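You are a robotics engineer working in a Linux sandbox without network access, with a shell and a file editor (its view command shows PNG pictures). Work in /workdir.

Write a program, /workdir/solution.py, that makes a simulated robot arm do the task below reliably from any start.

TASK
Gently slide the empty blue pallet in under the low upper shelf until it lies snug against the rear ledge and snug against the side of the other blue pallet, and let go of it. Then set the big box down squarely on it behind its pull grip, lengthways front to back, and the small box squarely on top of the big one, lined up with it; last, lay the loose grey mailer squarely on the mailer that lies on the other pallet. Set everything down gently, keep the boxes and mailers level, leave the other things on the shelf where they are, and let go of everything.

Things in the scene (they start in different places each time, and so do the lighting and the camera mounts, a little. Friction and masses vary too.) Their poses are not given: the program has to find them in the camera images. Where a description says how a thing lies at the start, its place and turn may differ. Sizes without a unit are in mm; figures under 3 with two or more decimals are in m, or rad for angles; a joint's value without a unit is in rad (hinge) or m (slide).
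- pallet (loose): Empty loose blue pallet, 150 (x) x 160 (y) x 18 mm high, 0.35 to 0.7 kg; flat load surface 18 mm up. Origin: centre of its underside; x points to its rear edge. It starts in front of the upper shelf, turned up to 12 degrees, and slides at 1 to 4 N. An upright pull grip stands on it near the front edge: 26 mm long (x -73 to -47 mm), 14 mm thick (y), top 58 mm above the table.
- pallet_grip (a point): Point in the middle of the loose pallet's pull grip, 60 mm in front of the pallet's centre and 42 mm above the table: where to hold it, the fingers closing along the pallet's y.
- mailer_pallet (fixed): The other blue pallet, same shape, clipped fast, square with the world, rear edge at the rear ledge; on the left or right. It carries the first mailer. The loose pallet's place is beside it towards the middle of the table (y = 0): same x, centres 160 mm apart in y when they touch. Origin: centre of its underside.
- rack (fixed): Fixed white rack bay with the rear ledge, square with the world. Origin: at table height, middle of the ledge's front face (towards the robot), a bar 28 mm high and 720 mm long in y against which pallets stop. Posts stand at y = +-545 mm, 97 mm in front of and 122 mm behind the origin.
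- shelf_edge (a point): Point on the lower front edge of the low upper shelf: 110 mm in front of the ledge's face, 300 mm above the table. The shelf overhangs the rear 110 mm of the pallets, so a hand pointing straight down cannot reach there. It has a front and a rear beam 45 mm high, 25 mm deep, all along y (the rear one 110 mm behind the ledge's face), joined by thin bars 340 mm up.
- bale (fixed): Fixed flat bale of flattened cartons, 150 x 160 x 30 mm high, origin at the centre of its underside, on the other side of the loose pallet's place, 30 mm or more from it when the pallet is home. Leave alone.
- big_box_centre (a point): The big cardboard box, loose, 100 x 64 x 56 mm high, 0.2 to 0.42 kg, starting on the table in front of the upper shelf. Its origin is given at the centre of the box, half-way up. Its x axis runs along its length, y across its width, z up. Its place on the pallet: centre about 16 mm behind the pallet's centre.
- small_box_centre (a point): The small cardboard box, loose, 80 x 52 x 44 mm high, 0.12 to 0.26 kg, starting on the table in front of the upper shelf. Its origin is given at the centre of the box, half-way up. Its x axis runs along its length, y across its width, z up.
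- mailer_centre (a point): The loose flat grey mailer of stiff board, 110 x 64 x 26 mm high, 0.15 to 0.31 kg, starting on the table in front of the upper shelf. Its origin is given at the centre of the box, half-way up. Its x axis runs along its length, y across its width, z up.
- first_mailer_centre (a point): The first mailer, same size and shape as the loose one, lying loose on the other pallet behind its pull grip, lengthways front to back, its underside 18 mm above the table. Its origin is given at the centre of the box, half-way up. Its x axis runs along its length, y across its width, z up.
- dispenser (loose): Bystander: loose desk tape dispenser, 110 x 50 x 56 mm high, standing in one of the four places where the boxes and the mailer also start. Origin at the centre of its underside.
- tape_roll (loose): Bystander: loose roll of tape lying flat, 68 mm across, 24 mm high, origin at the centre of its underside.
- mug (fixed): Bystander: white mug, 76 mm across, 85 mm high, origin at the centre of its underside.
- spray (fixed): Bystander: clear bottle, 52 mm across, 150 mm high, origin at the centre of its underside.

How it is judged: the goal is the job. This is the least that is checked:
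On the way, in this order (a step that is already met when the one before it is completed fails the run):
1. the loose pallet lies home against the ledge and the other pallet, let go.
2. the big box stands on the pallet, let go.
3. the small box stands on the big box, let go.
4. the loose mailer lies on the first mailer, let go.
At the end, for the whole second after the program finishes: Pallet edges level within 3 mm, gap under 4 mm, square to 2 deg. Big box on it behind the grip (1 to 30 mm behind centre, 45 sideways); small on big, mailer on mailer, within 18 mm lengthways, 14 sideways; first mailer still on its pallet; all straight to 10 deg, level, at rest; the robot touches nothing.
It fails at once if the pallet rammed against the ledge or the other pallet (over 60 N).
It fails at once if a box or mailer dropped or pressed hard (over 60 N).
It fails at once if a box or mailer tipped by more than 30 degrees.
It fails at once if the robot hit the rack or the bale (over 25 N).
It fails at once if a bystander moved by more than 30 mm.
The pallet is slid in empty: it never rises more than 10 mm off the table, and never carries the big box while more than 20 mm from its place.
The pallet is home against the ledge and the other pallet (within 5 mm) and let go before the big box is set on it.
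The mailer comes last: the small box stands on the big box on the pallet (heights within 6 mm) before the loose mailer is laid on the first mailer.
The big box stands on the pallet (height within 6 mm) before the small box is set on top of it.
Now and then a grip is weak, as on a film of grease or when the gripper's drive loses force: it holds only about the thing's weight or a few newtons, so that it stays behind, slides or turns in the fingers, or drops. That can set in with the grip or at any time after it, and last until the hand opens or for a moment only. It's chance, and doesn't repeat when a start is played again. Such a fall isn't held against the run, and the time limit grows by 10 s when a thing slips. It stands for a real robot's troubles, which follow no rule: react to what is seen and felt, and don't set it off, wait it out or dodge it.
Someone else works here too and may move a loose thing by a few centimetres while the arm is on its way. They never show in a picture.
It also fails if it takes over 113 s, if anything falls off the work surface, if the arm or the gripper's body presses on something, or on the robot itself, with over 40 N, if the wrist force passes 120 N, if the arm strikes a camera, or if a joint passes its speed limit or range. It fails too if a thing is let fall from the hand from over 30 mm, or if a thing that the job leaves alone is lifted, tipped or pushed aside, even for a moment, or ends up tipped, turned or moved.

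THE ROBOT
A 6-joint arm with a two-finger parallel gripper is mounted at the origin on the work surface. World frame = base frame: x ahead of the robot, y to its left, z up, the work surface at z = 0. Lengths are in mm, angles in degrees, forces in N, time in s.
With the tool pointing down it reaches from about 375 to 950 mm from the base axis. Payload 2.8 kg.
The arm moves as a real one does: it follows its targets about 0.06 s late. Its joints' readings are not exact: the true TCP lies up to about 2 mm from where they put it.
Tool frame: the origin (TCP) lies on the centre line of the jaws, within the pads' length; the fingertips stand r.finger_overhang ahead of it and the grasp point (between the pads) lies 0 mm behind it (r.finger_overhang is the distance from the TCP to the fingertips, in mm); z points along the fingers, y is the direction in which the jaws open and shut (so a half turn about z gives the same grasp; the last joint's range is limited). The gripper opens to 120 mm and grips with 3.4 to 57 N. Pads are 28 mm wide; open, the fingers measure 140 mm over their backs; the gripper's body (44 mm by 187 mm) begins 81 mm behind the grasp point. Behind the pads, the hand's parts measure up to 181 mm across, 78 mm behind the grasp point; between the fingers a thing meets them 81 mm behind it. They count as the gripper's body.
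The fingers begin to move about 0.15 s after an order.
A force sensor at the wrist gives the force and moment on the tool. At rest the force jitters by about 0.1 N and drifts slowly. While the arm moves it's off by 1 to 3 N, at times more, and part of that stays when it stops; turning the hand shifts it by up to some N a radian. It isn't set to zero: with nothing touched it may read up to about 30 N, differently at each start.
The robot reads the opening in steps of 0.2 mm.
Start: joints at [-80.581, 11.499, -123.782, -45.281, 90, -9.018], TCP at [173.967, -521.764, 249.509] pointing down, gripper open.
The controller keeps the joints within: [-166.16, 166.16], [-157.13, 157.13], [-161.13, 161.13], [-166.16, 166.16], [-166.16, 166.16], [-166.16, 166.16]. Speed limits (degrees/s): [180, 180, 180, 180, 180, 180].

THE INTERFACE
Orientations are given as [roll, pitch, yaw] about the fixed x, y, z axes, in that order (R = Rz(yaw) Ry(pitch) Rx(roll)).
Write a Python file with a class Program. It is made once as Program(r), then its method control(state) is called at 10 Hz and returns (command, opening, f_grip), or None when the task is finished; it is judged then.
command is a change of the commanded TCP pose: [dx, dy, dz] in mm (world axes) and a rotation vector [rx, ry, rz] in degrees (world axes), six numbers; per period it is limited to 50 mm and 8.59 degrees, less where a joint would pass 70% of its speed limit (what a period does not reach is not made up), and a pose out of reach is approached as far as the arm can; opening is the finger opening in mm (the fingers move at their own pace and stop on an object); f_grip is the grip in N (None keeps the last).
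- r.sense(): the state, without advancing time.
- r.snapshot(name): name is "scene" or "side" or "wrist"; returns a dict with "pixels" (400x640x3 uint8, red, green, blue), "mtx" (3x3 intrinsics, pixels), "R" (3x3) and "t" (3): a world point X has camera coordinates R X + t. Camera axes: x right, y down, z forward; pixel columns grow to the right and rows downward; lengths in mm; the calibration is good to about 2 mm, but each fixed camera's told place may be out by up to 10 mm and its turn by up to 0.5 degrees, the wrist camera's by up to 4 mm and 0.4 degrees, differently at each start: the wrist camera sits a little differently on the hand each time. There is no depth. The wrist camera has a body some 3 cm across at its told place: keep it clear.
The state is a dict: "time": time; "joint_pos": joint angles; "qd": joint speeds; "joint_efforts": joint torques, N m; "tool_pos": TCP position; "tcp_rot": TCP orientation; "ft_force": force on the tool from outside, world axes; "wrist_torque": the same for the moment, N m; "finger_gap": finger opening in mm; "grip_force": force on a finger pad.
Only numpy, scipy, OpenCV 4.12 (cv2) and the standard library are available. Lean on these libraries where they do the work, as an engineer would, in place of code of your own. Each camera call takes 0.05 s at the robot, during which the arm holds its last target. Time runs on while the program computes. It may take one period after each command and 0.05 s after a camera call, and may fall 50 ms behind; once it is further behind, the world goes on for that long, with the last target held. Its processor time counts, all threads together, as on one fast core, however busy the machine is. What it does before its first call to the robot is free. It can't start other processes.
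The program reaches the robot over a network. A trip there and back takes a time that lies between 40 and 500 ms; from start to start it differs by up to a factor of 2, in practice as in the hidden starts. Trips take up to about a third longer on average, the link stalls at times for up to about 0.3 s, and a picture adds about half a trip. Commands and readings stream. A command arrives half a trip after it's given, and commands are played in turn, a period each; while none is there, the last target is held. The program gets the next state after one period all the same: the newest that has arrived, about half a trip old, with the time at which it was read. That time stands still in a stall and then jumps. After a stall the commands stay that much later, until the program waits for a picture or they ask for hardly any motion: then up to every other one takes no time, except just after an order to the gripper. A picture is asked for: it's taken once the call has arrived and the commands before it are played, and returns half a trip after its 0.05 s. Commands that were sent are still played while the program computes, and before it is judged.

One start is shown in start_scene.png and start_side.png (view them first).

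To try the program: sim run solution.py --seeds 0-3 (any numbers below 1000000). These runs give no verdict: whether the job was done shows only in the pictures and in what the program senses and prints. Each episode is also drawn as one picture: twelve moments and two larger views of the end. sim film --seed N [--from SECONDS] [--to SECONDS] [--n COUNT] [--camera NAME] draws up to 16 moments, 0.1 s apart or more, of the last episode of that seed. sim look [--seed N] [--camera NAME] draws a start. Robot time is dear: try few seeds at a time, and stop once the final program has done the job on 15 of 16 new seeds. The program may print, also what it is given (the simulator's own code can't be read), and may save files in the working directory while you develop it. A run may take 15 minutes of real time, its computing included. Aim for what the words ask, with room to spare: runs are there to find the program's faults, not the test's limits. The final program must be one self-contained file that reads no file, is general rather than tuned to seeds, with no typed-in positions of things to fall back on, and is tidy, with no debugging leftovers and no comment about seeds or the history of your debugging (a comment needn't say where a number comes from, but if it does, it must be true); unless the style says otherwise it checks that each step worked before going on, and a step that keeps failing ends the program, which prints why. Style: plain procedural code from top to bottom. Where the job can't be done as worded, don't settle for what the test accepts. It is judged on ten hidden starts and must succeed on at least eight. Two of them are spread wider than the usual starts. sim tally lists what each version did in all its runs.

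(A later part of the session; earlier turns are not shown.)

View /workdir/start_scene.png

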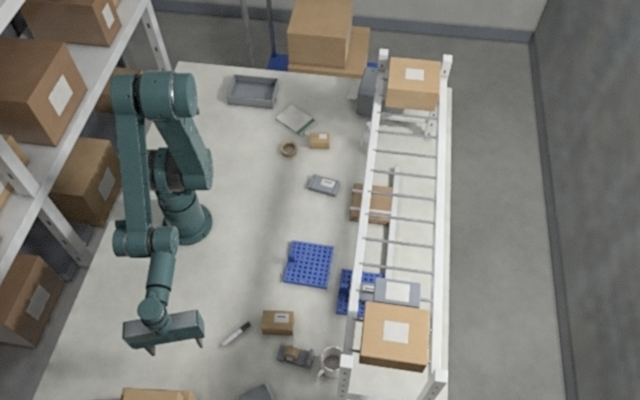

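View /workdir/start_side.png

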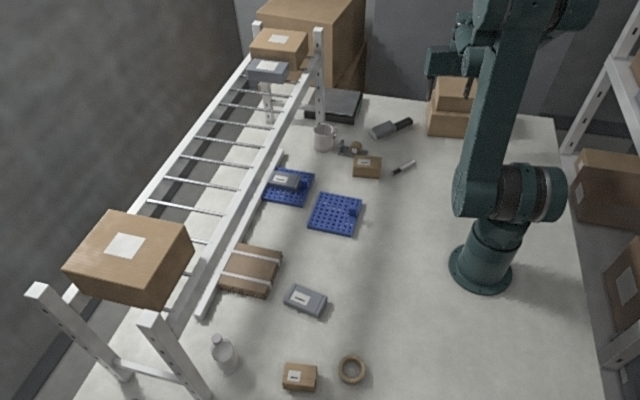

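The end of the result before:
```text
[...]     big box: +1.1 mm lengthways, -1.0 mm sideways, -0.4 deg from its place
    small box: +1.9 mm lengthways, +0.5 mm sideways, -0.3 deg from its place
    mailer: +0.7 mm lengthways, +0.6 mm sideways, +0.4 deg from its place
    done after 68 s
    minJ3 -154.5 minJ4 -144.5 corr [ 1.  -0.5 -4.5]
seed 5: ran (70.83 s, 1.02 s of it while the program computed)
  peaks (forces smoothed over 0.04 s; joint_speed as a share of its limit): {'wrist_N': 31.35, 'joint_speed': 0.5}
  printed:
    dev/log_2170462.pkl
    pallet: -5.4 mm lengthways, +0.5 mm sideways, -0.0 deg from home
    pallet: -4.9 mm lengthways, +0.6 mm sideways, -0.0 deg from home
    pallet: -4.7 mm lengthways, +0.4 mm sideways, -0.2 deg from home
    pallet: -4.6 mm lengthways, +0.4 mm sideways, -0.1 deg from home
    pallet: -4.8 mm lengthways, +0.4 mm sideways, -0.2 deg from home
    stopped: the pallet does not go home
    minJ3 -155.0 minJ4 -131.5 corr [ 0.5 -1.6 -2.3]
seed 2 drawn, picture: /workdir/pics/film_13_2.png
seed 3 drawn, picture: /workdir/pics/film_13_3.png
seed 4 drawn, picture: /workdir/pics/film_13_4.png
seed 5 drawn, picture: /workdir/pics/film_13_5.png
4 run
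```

```bash
cd /workdir; f=dev/log_2170462.pkl; python3 dev/show.py $f fi 0 36 | head -24; python3 dev/show.py $f t 14 22 | cut -c1-6,22-; f=dev/log_2170459.pkl;python3 dev/show.py $f f | head -20; python3 dev/show.py $f t 15 22 | cut -c1-6,22-
```

View /workdir/dev/sheet.png

```text
2.26 0 small box 3 [ 362.8 -288.1    0.    -2.8    0.     0. ] d [-1.2 -0.1  0.  -2.8  0.   0. ] 1.0
5.11 1 big box 3 [545.2 351.7   0.   -6.8   0.    0. ] d [-0.7 -1.   0.   1.2  0.   0. ] 1.0
5.11 1 mailer 3 [413.5 192.3   0.   -2.4   0.    0. ] d [-0.5  0.3  0.  -2.4  0.   0. ] 1.0
6.84 2 pallet 3 [ 673.6 -195.2    0.    -0.2    0.     0. ] d [ 4.6 -3.2  0.  -0.2  0.   0. ] 0.73
6.84 2 pallet 3 [493.3  21.8   0.   -0.7   0.    0. ] d [-1.7  0.8  0.  -0.7  0.   0. ] 0.99
8.59 3 pallet 3 [492.6  22.7   0.   -0.4   0.    0. ] d [-2.3 -0.6  0.   0.2  0.   0. ] 0.98
10.88 4 pallet 3 [492.6  21.9   0.   -0.4   0.    0. ] d [ 0.1 -0.8  0.   0.   0.   0. ] 0.82
10.88 4 pallet 4 [493.7  21.1  -2.4  -0.4   0.    0. ] d [ 1.1 -0.8 -2.4  0.   0.   0. ] 0.97
12.41 5 pallet 3 [510.6 -19.7   0.   -0.1   0.    0. ] d [ 0.5  1.4  0.  -0.1  0.   0. ] 0.99
25.02 6 pallet 3 [669.3 -33.3   0.   -0.    0.    0. ] d [ 1.1 -2.   0.  -0.   0.   0. ] 1.0
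25.02 6 pallet 2 [ 674.7 -193.8    0.     0.     0.     0. ] d [ 1.  -0.2  0.   0.   0.   0. ] 0.67
25.02 6 mailer 3 [ 687.4 -199.8   18.     3.3    0.     0. ] d [-0.7 -0.8  0.  -0.7  0.   0. ] 0.99
26.94 7 pallet 3 [669.3 -33.    0.    0.1   0.    0. ] d [-1.5 -1.1  0.   0.1  0.   0. ] 0.99
37.48 8 pallet 3 [669.7 -33.2   0.   -0.    0.    0. ] d [ 2.9  0.9  0.  -0.   0.   0. ] 1.0
37.48 8 pallet 2 [ 674.6 -193.8    0.     0.     0.     0. ] d [-0.1  0.   0.   0.   0.   0. ] 0.68
37.48 8 mailer 3 [ 687.4 -199.8   18.     3.3    0.     0. ] d [0.8 0.  0.  3.3 0.  0. ] 0.99
39.37 9 pallet 3 [669.7 -32.9   0.    0.1   0.    0. ] d [-1.5 -1.2  0.   0.2  0.   0. ] 0.97
48.11 10 pallet 3 [669.9 -33.4   0.   -0.2   0.    0. ] d [ 1.6 -2.   0.  -0.2  0.   0. ] 1.0
48.11 10 pallet 2 [ 674.6 -193.8    0.     0.     0.     0. ] d [-0. -0.  0.  0.  0.  0.] 0.67
48.11 10 mailer 3 [ 687.4 -199.7   18.     3.2    0.     0. ] d [-0.6 -0.7  0.  -0.8  0.   0. ] 0.99
50.02 11 pallet 3 [669.8 -33.1   0.    0.    0.    0. ] d [-1.6 -1.1  0.   0.2  0.   0. ] 0.99
58.73 12 pallet 3 [670.  -33.4   0.   -0.1   0.    0. ] d [ 1.7 -2.   0.  -0.1  0.   0. ] 1.0
58.73 12 pallet 2 [ 674.6 -193.8    0.     0.     0.     0. ] d [-0.  0.  0.  0.  0.  0.] 0.66
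58.73 12 mailer 3 [ 687.4 -199.7   18.     3.3    0.     0. ] d [0.8 0.  0.  3.3 0.  0. ] 0.99
14.06 ide_home/move [581.  -19.6  42.    0.   12. ] [-26.    0.   -0.1] F [-2.1 -8.8 -2.2] gap 14.0 15.0
14.16 ide_home/move [585.1 -19.6  42.    0.   12. ] [-21.2   0.1  -0.2] F [-2.9 -8.6 -0.4] gap 14.0 15.0
14.27 ide_home/move [587.7 -19.6  42.    0.   12. ] [-15.4   0.1  -0.2] F [-1.4 -8.6 -1.6] gap 14.0 15.0
14.37 ide_home/move [588.5 -19.6  42.    0.   12. ] [-10.    0.1  -0.2] F [-1.4 -9.  -1.5] gap 14.0 15.0
14.47 ide_home/move [589.1 -19.9  42.    0.   12. ] [-5.9  0.4 -0.2] F [-1.1 -8.8 -2.2] gap 14.0 15.0
14.57 ide_home/move [590.8 -20.7  42.    0.   12. ] [-4.4  1.2 -0.2] F [-1.  -8.6 -2.7] gap 14.0 15.0
14.67 ide_home/move [593.5 -22.   42.    0.   12. ] [-5.4  2.5  0. ] F [-1.2 -8.6 -2.6] gap 13.8 15.0
14.77 ide_home/move [596.8 -23.5  42.    0.   12. ] [-8.1  3.9  0. ] F [-1.5 -8.4 -2.3] gap 13.8 15.0
14.87 ide_home/move [600.2 -25.2  42.    0.   12. ] [-10.4   5.4   0. ] F [-1.3 -8.6 -2.4] gap 13.8 15.0
14.97 ide_home/move [603.5 -26.7  42.    0.   12. ] [-11.2   6.5   0.2] F [-1.  -8.2 -2.8] gap 13.8 15.0
15.07 ide_home/move [606.2 -28.   42.    0.   12. ] [-10.5   7.1   0.5] F [-1.4 -7.8 -2.9] gap 13.8 15.0
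15.17 ide_home/move [607.9 -28.8  42.    0.   12. ] [-8.6  7.1  0.9] F [-1.6 -7.7 -2.8] gap 13.8 15.0
15.26 ide_home/move [608.5 -29.1  42.    0.   12. ] [-5.9  5.1  1.3] F [-2.1 -8.  -3.2] gap 13.8 15.0
15.26 /creep/settle [608.5 -29.1  42.    0.   12. ] [-5.9  5.1  1.3] F [-2.1 -8.  -3.2] gap 13.8 15.0
15.47 /creep/settle [608.5 -29.1  42.    0.   12. ] [-0.3  0.8  2. ] F [-1.6 -7.8 -3.1] gap 13.8 15.0
15.57 /creep/settle [608.5 -29.1  42.    0.   12. ] [ 0.7 -0.   2.2] F [-1.5 -8.1 -2. ] gap 13.8 15.0
15.67 /creep/settle [608.5 -29.1  42.    0.   12. ] [ 1.2 -0.1  1.9] F [-0.5 -7.9 -0.4] gap 13.8 15.0
15.77 /creep/settle [608.5 -29.1  42.    0.   12. ] [ 1.  -0.1  1.4] F [-0.3 -7.7 -0.4] gap 13.8 15.0
15.87 /creep/settle [608.5 -29.1  42.    0.   12. ] [ 0.7 -0.1  0.9] F [-0.1 -7.8 -0.3] gap 13.8 15.0
15.97 de_home/creep [608.5 -29.8  42.    0.   12. ] [0.6 0.6 0.6] F [-0.4 -7.7 -0.4] gap 13.8 15.0
16.07 de_home/creep [608.5 -30.5  42.    0.   12. ] [0.5 1.3 0.4] F [-0.4 -7.4 -0.2] gap 13.8 15.0
16.17 de_home/creep [608.5 -31.2  42.    0.   12. ] [0.4 2.  0.3] F [-0.3 -7.5 -0.3] gap 13.8 15.0
16.27 de_home/creep [608.5 -31.9  42.    0.   12. ] [0.4 2.6 0.2] F [-0.1 -7.2 -0.3] gap 13.8 15.0
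16.37 de_home/creep [608.5 -32.6  42.    0.   12. ] [0.3 2.5 0.1] F [-0.3 -7.  -0.3] gap 13.8 15.0
16.47 de_home/creep [608.5 -33.3  42.    0.   12. ] [0.2 2.5 0.1] F [ 0.1 -7.  -0.2] gap 13.8 15.0
16.57 de_home/creep [608.5 -34.   42.    0.   12. ] [0.2 2.5 0.1] F [ 0.1 -6.9 -0.9] gap 13.8 15.0
16.67 de_home/creep [608.5 -34.7  42.    0.   12. ] [0.1 2.4 0. ] F [-0.3 -7.  -0.3] gap 13.8 15.0
16.77 de_home/creep [608.5 -35.4  42.    0.   12. ] [ 0.   2.7 -0. ] F [-0.5 -6.7  0.1] gap 13.8 15.0
16.87 de_home/creep [608.5 -36.1  42.    0.   12. ] [ 0.   3.3 -0.1] F [-0.6 -5.4 -0.1] gap 14.0 15.0
16.97 de_home/creep [608.5 -36.8  42.    0.   12. ] [-0.   4.  -0.2] F [-0.  -3.3  0.1] gap 14.0 15.0
17.07 de_home/creep [608.5 -31.3  42.    0.   12. ] [-0.  -1.5 -0.2] F [-0.3 -1.8  0. ] gap 14.0 15.0
17.17 /creep/settle [608.5 -31.3  42.    0.   12. ] [-0.1 -1.5 -0.4] F [-0.  -0.9 -0.1] gap 14.0 15.0
17.27 de_home/creep [609.2 -31.3  42.    0.   12. ] [-0.8 -1.6 -0.4] F [-0.1  0.5 -0. ] gap 14.0 15.0
17.37 de_home/creep [609.9 -31.3  42.    0.   12. ] [-1.5 -1.6 -0.5] F [-0.4  0.  -0.4] gap 14.0 15.0
17.47 de_home/creep [610.6 -31.3  42.    0.   12. ] [-2.4 -1.5 -0.6] F [ 0.2 -4.3 -2.7] gap 14.0 15.0
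17.57 de_home/creep [611.3 -31.3  42.    0.   12. ] [-3.1 -1.5 -0.6] F [ 0.1 -4.4 -2.5] gap 14.0 15.0
17.67 de_home/creep [612.  -31.3  42.    0.   12. ] [-3.7 -1.5 -0.6] F [-0.9 -3.4 -1.8] gap 14.0 15.0
17.77 de_home/creep [612.7 -31.3  42.    0.   12. ] [-3.9 -1.5 -0.7] F [-1.7 -3.4 -1.5] gap 14.0 15.0
17.87 de_home/creep [613.4 -31.3  42.    0.   12. ] [-4.  -1.5 -0.8] F [-1.8 -4.  -2.1] gap 14.0 15.0
17.97 de_home/creep [614.1 -31.3  42.    0.   12. ] [-4.  -1.5 -0.8] F [-1.6 -3.8 -1.5] gap 14.0 15.0
18.07 de_home/creep [614.8 -31.3  42.    0.   12. ] [-4.1 -1.5 -1. ] F [-1.2 -4.  -1. ] gap 14.0 15.0
18.17 de_home/creep [615.5 -31.3  42.    0.   12. ] [-4.2 -1.5 -1.1] F [-1.8 -3.9 -1. ] gap 14.0 15.0
18.27 de_home/creep [616.2 -31.3  42.    0.   12. ] [-4.2 -1.5 -1.2] F [-1.9 -3.7 -1.5] gap 14.0 15.0
18.37 de_home/creep [616.9 -31.3  42.    0.   12. ] [-4.3 -1.5 -1.2] F [-2.1 -3.6 -1. ] gap 14.0 15.0
18.47 de_home/creep [617.6 -31.3  42.    0.   12. ] [-4.5 -1.5 -1.3] F [-2.9 -3.6  0.1] gap 14.0 15.0
18.57 de_home/creep [618.3 -31.3  42.    0.   12. ] [-4.5 -1.5 -1.2] F [-3.  -3.5  0.1] gap 14.0 15.0
18.67 de_home/creep [619.  -31.3  42.    0.   12. ] [-4.5 -1.5 -1.2] F [-3.5 -3.8 -0.1] gap 14.0 15.0
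18.77 de_home/creep [619.7 -31.3  42.    0.   12. ] [-4.5 -1.5 -1.2] F [-3.4 -3.8  0.5] gap 14.0 15.0
18.87 de_home/creep [620.4 -31.3  42.    0.   12. ] [-4.5 -1.5 -1.3] F [-3.6 -3.4  0.4] gap 14.0 15.0
18.97 de_home/creep [621.1 -31.3  42.    0.   12. ] [-4.5 -1.5 -1.2] F [-3.6 -3.2  0.5] gap 14.0 15.0
19.07 de_home/creep [621.8 -31.3  42.    0.   12. ] [-4.5 -1.5 -1.2] F [-3.8 -3.3  0.6] gap 14.0 15.0
19.16 de_home/creep [622.5 -31.3  42.    0.   12. ] [-4.5 -1.5 -1.2] F [-3.8 -3.5  0.7] gap 14.0 15.0
19.27 de_home/creep [623.2 -31.3  42.    0.   12. ] [-4.5 -1.5 -1.2] F [-3.3 -3.6  0.7] gap 14.0 15.0
19.37 de_home/creep [623.9 -31.3  42.    0.   12. ] [-4.5 -1.5 -1.3] F [-3.2 -3.4  0.7] gap 14.0 15.0
19.47 de_home/creep [624.5 -31.3  42.    0.   12. ] [-4.5 -1.5 -1.3] F [-4.1 -3.4  0.9] gap 14.0 15.0
19.57 de_home/creep [618.5 -31.3  42.    0.   12. ] [ 1.5 -1.5 -1.3] F [-11.3  -2.9   7.8] gap 13.8 15.0
19.67 /creep/settle [618.5 -31.3  42.    0.   12. ] [ 1.5 -1.5 -1.3] F [-17.   -2.3  12.9] gap 13.8 15.0
19.77 de_home/creep [618.5 -32.   42.    0.   12. ] [ 1.5 -0.8 -1.3] F [-22.6  -2.   17.8] gap 13.8 15.0
19.87 de_home/creep [618.5 -32.7  42.    0.   12. ] [ 1.5 -0.1 -1.3] F [-19.   -2.8  16.2] gap 13.8 15.0
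19.97 de_home/creep [618.5 -33.4  42.    0.   12. ] [ 1.2  0.6 -1.2] F [ 1.4 -5.4 -1.4] gap 13.8 15.0
20.07 de_home/creep [618.5 -34.1  42.    0.   12. ] [ 1.2  1.3 -1.2] F [ 1.7 -5.4 -3.2] gap 13.8 15.0
20.17 de_home/creep [618.5 -34.8  42.    0.   12. ] [ 0.5  2.  -1.2] F [ 1.6 -5.4 -3.1] gap 13.8 15.0
20.27 de_home/creep [618.5 -35.5  42.    0.   12. ] [ 0.   2.7 -1.2] F [ 1.3 -5.4 -3.2] gap 13.8 15.0
20.37 de_home/creep [618.5 -36.2  42.    0.   12. ] [-0.2  3.5 -1.2] F [ 1.2 -5.2 -3.2] gap 13.8 15.0
20.47 de_home/creep [618.5 -36.9  42.    0.   12. ] [-0.3  4.2 -1.2] F [ 1.1 -5.  -3.2] gap 13.8 15.0
20.57 de_home/creep [618.5 -37.2  42.    0.   12. ] [-0.4  4.5 -1.2] F [ 1.2 -4.3 -2.9] gap 13.8 15.0
20.67 de_home/creep [618.5 -37.3  42.    0.   12. ] [-0.4  4.5 -1.2] F [ 0.  -1.6 -2.1] gap 13.8 15.0
20.77 de_home/creep [618.5 -37.3  42.    0.   12. ] [-0.4  4.5 -1.1] F [-0.1  0.3 -1. ] gap 13.8 15.0
20.86 de_home/creep [618.5 -37.3  42.    0.   12. ] [-0.3  4.5 -1.1] F [-0.4  1.6 -0.3] gap 13.8 15.0
20.96 de_home/creep [618.5 -37.3  42.    0.   12. ] [-0.3  4.5 -1.1] F [-0.6  1.8  0. ] gap 13.8 15.0
21.07 de_home/creep [618.5 -37.3  42.    0.   12. ] [-0.3  4.5 -1.1] F [-0.3  1.9 -0. ] gap 13.8 15.0
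21.17 de_home/creep [618.5 -37.3  42.    0.   12. ] [-0.3  4.5 -1.1] F [-0.3  1.9 -0.1] gap 13.8 15.0
21.27 de_home/creep [618.5 -37.3  42.    0.   12. ] [-0.3  4.5 -1.1] F [-0.3  1.9 -0.2] gap 13.8 15.0
21.37 de_home/creep [618.5 -37.3  42.    0.   12. ] [-0.3  4.5 -1.1] F [-0.4  2.  -0. ] gap 13.8 15.0
21.47 de_home/creep [618.5 -37.3  42.    0.   12. ] [-0.3  4.5 -1.1] F [-0.5  2.1 -0.3] gap 13.8 15.0
21.57 de_home/creep [618.5 -37.3  42.    0.   12. ] [-0.3  4.5 -1.1] F [-0.3  1.9 -0. ] gap 13.8 15.0
21.67 de_home/creep [618.5 -37.3  42.    0.   12. ] [-0.3  4.5 -1.1] F [-0.4  2.1  0. ] gap 13.8 15.0
21.77 de_home/creep [618.5 -37.3  42.    0.   12. ] [-0.3  4.5 -1.1] F [-0.5  1.9 -0.1] gap 13.8 15.0
21.87 de_home/creep [618.5 -37.3  42.    0.   12. ] [-0.3  4.5 -1.1] F [-0.3  2.  -0.4] gap 13.8 15.0
21.97 de_home/creep [618.5 -37.3  42.    0.   12. ] [-0.3  4.5 -1.1] F [-0.4  1.7 -0.1] gap 13.8 15.0
2.12 0 big box 3 [ 373.6 -456.5    0.    -0.4    0.     0. ] d [-0.4 -0.5  0.  -0.4  0.   0. ] 1.0
2.12 0 mailer 3 [ 396.5 -341.8    0.   -15.5    0.     0. ] d [0.7 0.3 0.  0.5 0.  0. ] 0.99
4.83 1 small box 3 [439.9 333.7   0.   27.6   0.    0. ] d [ 0.6 -1.3  0.   3.6  0.   0. ] 1.0
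6.46 2 pallet 3 [471.1 100.5   0.    3.6   0.    0. ] d [-1.6 -1.   0.  -0.4  0.   0. ] 0.97
6.46 2 pallet 3 [662.2 178.7   0.    0.4   0.    0. ] d [2.2 1.7 0.  0.4 0.  0. ] 0.82
6.46 2 pallet 3 [421.8  97.2   0.    3.9   0.    0. ] d [-3.  -1.   0.  -0.1  0.   0. ] 0.84
6.46 2 pallet 3 [474.   54.5   0.    4.    0.    0. ] d [ 1.2 -1.9  0.  -0.   0.   0. ] 0.53
8.2 3 pallet 3 [486.6  92.2   0.    4.    0.    0. ] d [1.4 1.4 0.  0.4 0.  0. ] 0.96
9.38 4 pallet 3 [486.8  92.1   0.    3.8   0.    0. ] d [-1.2 -1.7  0.  -0.2  0.   0. ] 0.95
11.47 5 pallet 3 [487.1  90.5   0.    3.9   0.    0. ] d [ 0.3 -1.6  0.   0.1  0.   0. ] 0.87
11.47 5 pallet 4 [488.1  90.7  -2.    3.9   0.    0. ] d [ 0.9  0.2 -2.  -0.   0.   0. ] 1.0
13.34 6 pallet 3 [500.1   6.2   0.   -0.    0.    0. ] d [ 1.5  1.5  0.  -0.   0.   0. ] 1.0
24.43 7 pallet 3 [659.4  22.3   0.   -0.3   0.    0. ] d [ 2.4  1.   0.  -0.3  0.   0. ] 1.0
24.43 7 pallet 2 [660.8 180.    0.    0.    0.    0. ] d [-1.3 -0.3  0.   0.   0.   0. ] 0.86
24.43 7 mailer 3 [676.2 173.7  18.    1.    0.    0. ] d [ 1.4 -0.3  0.   1.   0.   0. ] 0.99
26.27 8 pallet 3 [659.9  22.4   0.   -0.3   0.    0. ] d [-0.9  1.6  0.   0.1  0.   0. ] 0.96
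35.97 9 pallet 3 [658.2  22.3   0.   -0.3   0.    0. ] d [ 1.3  0.9  0.  -0.3  0.   0. ] 1.0
35.97 9 pallet 2 [660.8 180.    0.    0.    0.    0. ] d [-0.1  0.   0.   0.   0.   0. ] 0.86
35.97 9 mailer 3 [676.2 173.7  18.    1.    0.    0. ] d [ 1.4 -0.3  0.   1.   0.   0. ] 0.98
37.71 10 pallet 3 [658.7  22.4   0.   -0.3   0.    0. ] d [-1.   1.6  0.   0.1  0.   0. ] 0.97
15.03 ide_home/move [568.5   6.2  42.    0.   12. ] [-20.6  -0.2  -0.1] F [-1.4 -2.1 -9.1] gap 14.0 15.0
15.13 ide_home/move [572.6   6.2  42.    0.   12. ] [-16.4  -0.   -0.1] F [-1.  -0.7 -8.2] gap 14.0 15.0
15.24 ide_home/move [575.1   6.2  42.    0.   12. ] [-11.4   0.1  -0.1] F [-1.9 -0.5 -9.1] gap 14.0 15.0
15.34 ide_home/move [576.    6.2  42.    0.   12. ] [-6.9  0.1 -0.1] F [-1.  -0.5 -8.2] gap 14.0 15.0
15.44 ide_home/move [576.6   6.5  42.    0.   12. ] [-3.6 -0.1 -0. ] F [-0.7 -0.8 -8.5] gap 14.0 15.0
15.54 ide_home/move [578.3   7.3  42.    0.   12. ] [-3.1 -1.  -0. ] F [-1.2 -0.9 -9.1] gap 14.0 15.0
15.63 ide_home/move [581.    8.6  42.    0.   12. ] [-5.1 -2.3 -0. ] F [-1.7 -0.7 -7.9] gap 14.0 15.0
15.74 ide_home/move [584.2  10.2  42.    0.   12. ] [-7.6 -3.7 -0. ] F [-1.9 -1.2 -7.1] gap 14.0 15.0
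15.83 ide_home/move [587.7  11.8  42.    0.   12. ] [-9.3 -4.6 -0. ] F [-1.9 -1.2 -7.3] gap 14.0 15.0
15.94 ide_home/move [591.   13.4  42.    0.   12. ] [-9.6 -4.6 -0. ] F [-0.6 -0.9 -7.9] gap 14.0 15.0
16.04 ide_home/move [593.6  14.6  42.    0.   12. ] [-8.9 -4.2 -0. ] F [-1.1 -1.7 -9.1] gap 14.0 15.0
16.14 ide_home/move [595.4  15.5  42.    0.   12. ] [-7.2 -3.2  0. ] F [ -1.8  -1.1 -10.2] gap 14.0 15.0
16.23 ide_home/move [596.   15.7  42.    0.   12. ] [-4.8 -2.1  0.2] F [ -0.1  -1.8 -10.3] gap 14.0 15.0
16.34 /creep/settle [596.   15.7  42.    0.   12. ] [-2.  -0.8  0.4] F [ -0.2  -1.4 -10.5] gap 14.0 15.0
16.44 /creep/settle [596.   15.7  42.    0.   12. ] [-0.4 -0.1  0.5] F [ -0.4  -0.9 -11.9] gap 14.0 15.0
16.54 /creep/settle [596.   15.7  42.    0.   12. ] [0.1 0.2 0.5] F [ -0.7  -1.2 -11.7] gap 14.0 15.0
16.64 de_home/creep [596.   16.4  42.    0.   12. ] [ 0.1 -0.6  0.5] F [ -0.6  -1.  -11.7] gap 14.0 15.0
16.74 de_home/creep [596.   17.1  42.    0.   12. ] [ 0.1 -1.3  0.5] F [ -0.5  -1.  -11.6] gap 14.0 15.0
16.84 de_home/creep [596.   17.8  42.    0.   12. ] [ 0.1 -2.   0.5] F [ -0.8  -1.  -11.8] gap 14.0 15.0
16.94 de_home/creep [596.   18.5  42.    0.   12. ] [ 0.1 -2.3  0.5] F [ -0.4  -1.3 -11.5] gap 14.0 15.0
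17.04 de_home/creep [596.   19.2  42.    0.   12. ] [ 0.1 -2.1  0.6] F [ -0.3  -1.3 -11.9] gap 14.0 15.0
17.14 de_home/creep [596.   19.9  42.    0.   12. ] [ 0.  -2.   0.5] F [ -0.5  -1.1 -12. ] gap 14.0 15.0
17.23 de_home/creep [596.   20.6  42.    0.   12. ] [ 0.4 -2.1  0.6] F [ -0.2  -0.9 -12.5] gap 13.8 15.0
17.34 de_home/creep [596.   21.3  42.    0.   12. ] [ 0.4 -1.9  0.7] F [ -0.5  -0.7 -12.2] gap 13.8 15.0
17.43 de_home/creep [596.  22.  42.   0.  12.] [ 0.3 -2.   0.7] F [ -0.5  -1.2 -12.6] gap 13.8 15.0
17.54 de_home/creep [596.   22.7  42.    0.   12. ] [ 0.3 -2.   0.6] F [ -0.2  -1.  -12. ] gap 13.8 15.0
17.64 de_home/creep [596.   23.4  42.    0.   12. ] [ 0.2 -2.2  0.3] F [ -0.6  -1.7 -11.2] gap 14.0 15.0
17.73 de_home/creep [596.   24.1  42.    0.   12. ] [ 0.1 -2.2  0.2] F [ -0.6  -1.7 -11.2] gap 14.0 15.0
17.84 de_home/creep [596.   24.8  42.    0.   12. ] [ 0.1 -2.3  0.1] F [ -0.4  -1.9 -10.6] gap 14.0 15.0
17.94 de_home/creep [596.   25.5  42.    0.   12. ] [ 0.  -2.8  0.1] F [ -0.9  -3.3 -10.5] gap 14.0 15.0
18.04 de_home/creep [596.   26.2  42.    0.   12. ] [ 0.  -3.4  0.2] F [ -1.1  -5.7 -10.1] gap 14.0 15.0
18.13 de_home/creep [596.   21.3  42.    0.   12. ] [0.  1.5 0.2] F [-1.3 -7.1 -9.3] gap 14.0 15.0
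18.24 /creep/settle [596.   21.3  42.    0.   12. ] [0.  1.6 0.3] F [-2.  -8.3 -8.1] gap 14.0 15.0
18.34 de_home/creep [596.7  21.3  42.    0.   12. ] [-0.6  1.6  0.3] F [-2.8 -8.9 -8.5] gap 14.0 15.0
18.44 de_home/creep [597.4  21.3  42.    0.   12. ] [-1.2  1.5  0.1] F [-1.5 -4.9 -9.7] gap 14.0 15.0
18.53 de_home/creep [598.1  21.3  42.    0.   12. ] [-1.9  1.5  0.3] F [ -1.5  -5.2 -10.5] gap 14.0 15.0
18.63 de_home/creep [598.8  21.3  42.    0.   12. ] [-2.3  1.5  0.3] F [ -2.5  -5.7 -10.5] gap 14.0 15.0
18.74 de_home/creep [599.5  21.3  42.    0.   12. ] [-2.1  1.5  0.5] F [ -1.8  -5.  -11.2] gap 14.0 15.0
18.83 de_home/creep [600.2  21.3  42.    0.   12. ] [-2.1  1.4  0.3] F [ -1.4  -4.3 -11.5] gap 14.0 15.0
18.94 de_home/creep [600.9  21.3  42.    0.   12. ] [-2.1  1.4  0.1] F [ -3.6  -2.4 -10.2] gap 14.0 15.1
18.97 de_home/creep [601.6  21.3  42.    0.   12. ] [-2.8  1.4 -0. ] F [-7.6 -1.8 -6.3] gap 14.0 15.1
18.97 de_home/creep [602.3  21.3  42.    0.   12. ] [-3.5  1.4 -0. ] F [-7.6 -1.8 -6.3] gap 14.0 15.1
19.23 de_home/creep [597.3  21.3  42.    0.   12. ] [ 1.5  1.4 -0. ] F [-15.   -1.4   0.5] gap 14.0 15.1
19.34 /creep/settle [597.3  21.3  42.    0.   12. ] [ 1.5  1.4 -0.1] F [-20.   -1.4   4.6] gap 14.0 15.0
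19.44 de_home/creep [597.3  22.   42.    0.   12. ] [ 1.7  0.7 -0.1] F [-23.9  -1.2   8.6] gap 14.0 15.0
19.54 de_home/creep [597.3  22.7  42.    0.   12. ] [ 2.1  0.  -0.2] F [-24.6  -0.6   8.6] gap 14.0 15.0
19.64 de_home/creep [597.3  23.4  42.    0.   12. ] [ 2.1 -0.7 -0.2] F [-10.9  -1.8  -1.2] gap 14.0 15.0
19.74 de_home/creep [597.3  24.1  42.    0.   12. ] [ 2.1 -1.4 -0.1] F [-6.8 -2.  -5.4] gap 14.0 15.0
19.84 de_home/creep [597.3  24.8  42.    0.   12. ] [ 2.1 -2.1 -0.2] F [-6.6 -2.  -5.2] gap 14.0 15.0
19.93 de_home/creep [597.3  25.5  42.    0.   12. ] [ 2.1 -2.8 -0.2] F [-6.6 -2.  -5.5] gap 14.0 15.0
20.04 de_home/creep [597.3  26.2  42.    0.   12. ] [ 2.1 -3.5 -0.2] F [-6.7 -1.8 -5.3] gap 14.0 15.0
20.14 de_home/creep [597.3  26.9  42.    0.   12. ] [ 2.1 -4.2 -0.2] F [-6.5 -1.7 -5.4] gap 14.0 15.0
20.23 de_home/creep [597.3  27.3  42.    0.   12. ] [ 2.1 -4.5 -0.1] F [-6.5 -1.5 -5.5] gap 14.0 15.0
20.34 de_home/creep [597.3  27.3  42.    0.   12. ] [ 2.1 -4.5 -0.1] F [-6.2 -3.6 -6. ] gap 14.0 15.0
20.44 de_home/creep [597.3  27.3  42.    0.   12. ] [ 2.1 -4.5 -0.1] F [-5.7 -5.  -6.3] gap 14.0 15.0
20.54 de_home/creep [597.3  27.3  42.    0.   12. ] [ 2.1 -4.5 -0.1] F [-5.2 -6.  -6.9] gap 14.0 15.0
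20.63 de_home/creep [597.3  27.3  42.    0.   12. ] [ 2.1 -4.5 -0.1] F [-5.3 -5.8 -6.7] gap 14.0 15.0
20.74 de_home/creep [597.3  27.3  42.    0.   12. ] [ 2.1 -4.5 -0.1] F [-5.4 -6.  -6.7] gap 14.0 15.0
20.84 de_home/creep [597.3  27.3  42.    0.   12. ] [ 2.1 -4.5 -0.1] F [-5.2 -6.1 -6.9] gap 14.0 15.0
20.94 de_home/creep [597.3  27.3  42.    0.   12. ] [ 2.1 -4.5 -0.1] F [-5.4 -6.  -6.9] gap 14.0 15.0
21.03 de_home/creep [597.3  27.3  42.    0.   12. ] [ 2.1 -4.5 -0.1] F [-5.2 -5.9 -7. ] gap 14.0 15.0
21.13 de_home/creep [597.3  27.3  42.    0.   12. ] [ 2.1 -4.5 -0.1] F [-5.4 -6.  -6.8] gap 14.0 15.0
21.23 de_home/creep [597.3  27.3  42.    0.   12. ] [ 2.1 -4.5 -0.2] F [-5.3 -5.8 -6.9] gap 14.0 15.0
21.34 de_home/creep [597.3  27.3  42.    0.   12. ] [ 2.1 -4.5 -0.1] F [-5.3 -6.  -6.9] gap 14.0 15.0
21.44 de_home/creep [597.3  27.3  42.    0.   12. ] [ 2.1 -4.5 -0.2] F [-5.3 -6.  -7. ] gap 14.0 15.0
21.54 de_home/creep [597.3  27.3  42.    0.   12. ] [ 2.1 -4.5 -0.1] F [-5.1 -5.8 -6.8] gap 14.0 15.0
21.64 de_home/creep [597.3  27.3  42.    0.   12. ] [ 2.1 -4.5 -0.1] F [-5.1 -5.9 -6.9] gap 14.0 15.0
21.73 de_home/creep [597.3  22.8  42.    0.   12. ] [ 2.1  0.  -0.1] F [-5.2 -5.8 -6.9] gap 14.0 15.0
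21.84 en_to [597.3  22.8  42.    0.   12. ] [ 2.1 -0.  -0.2] F [-5.1 -6.1 -6.8] gap 14.0 15.0
21.93 en_to [597.3  22.8  42.    0.   12. ] [ 2.1  0.  -0.2] F [-5.3 -6.1 -6.8] gap 14.0 15.0
```

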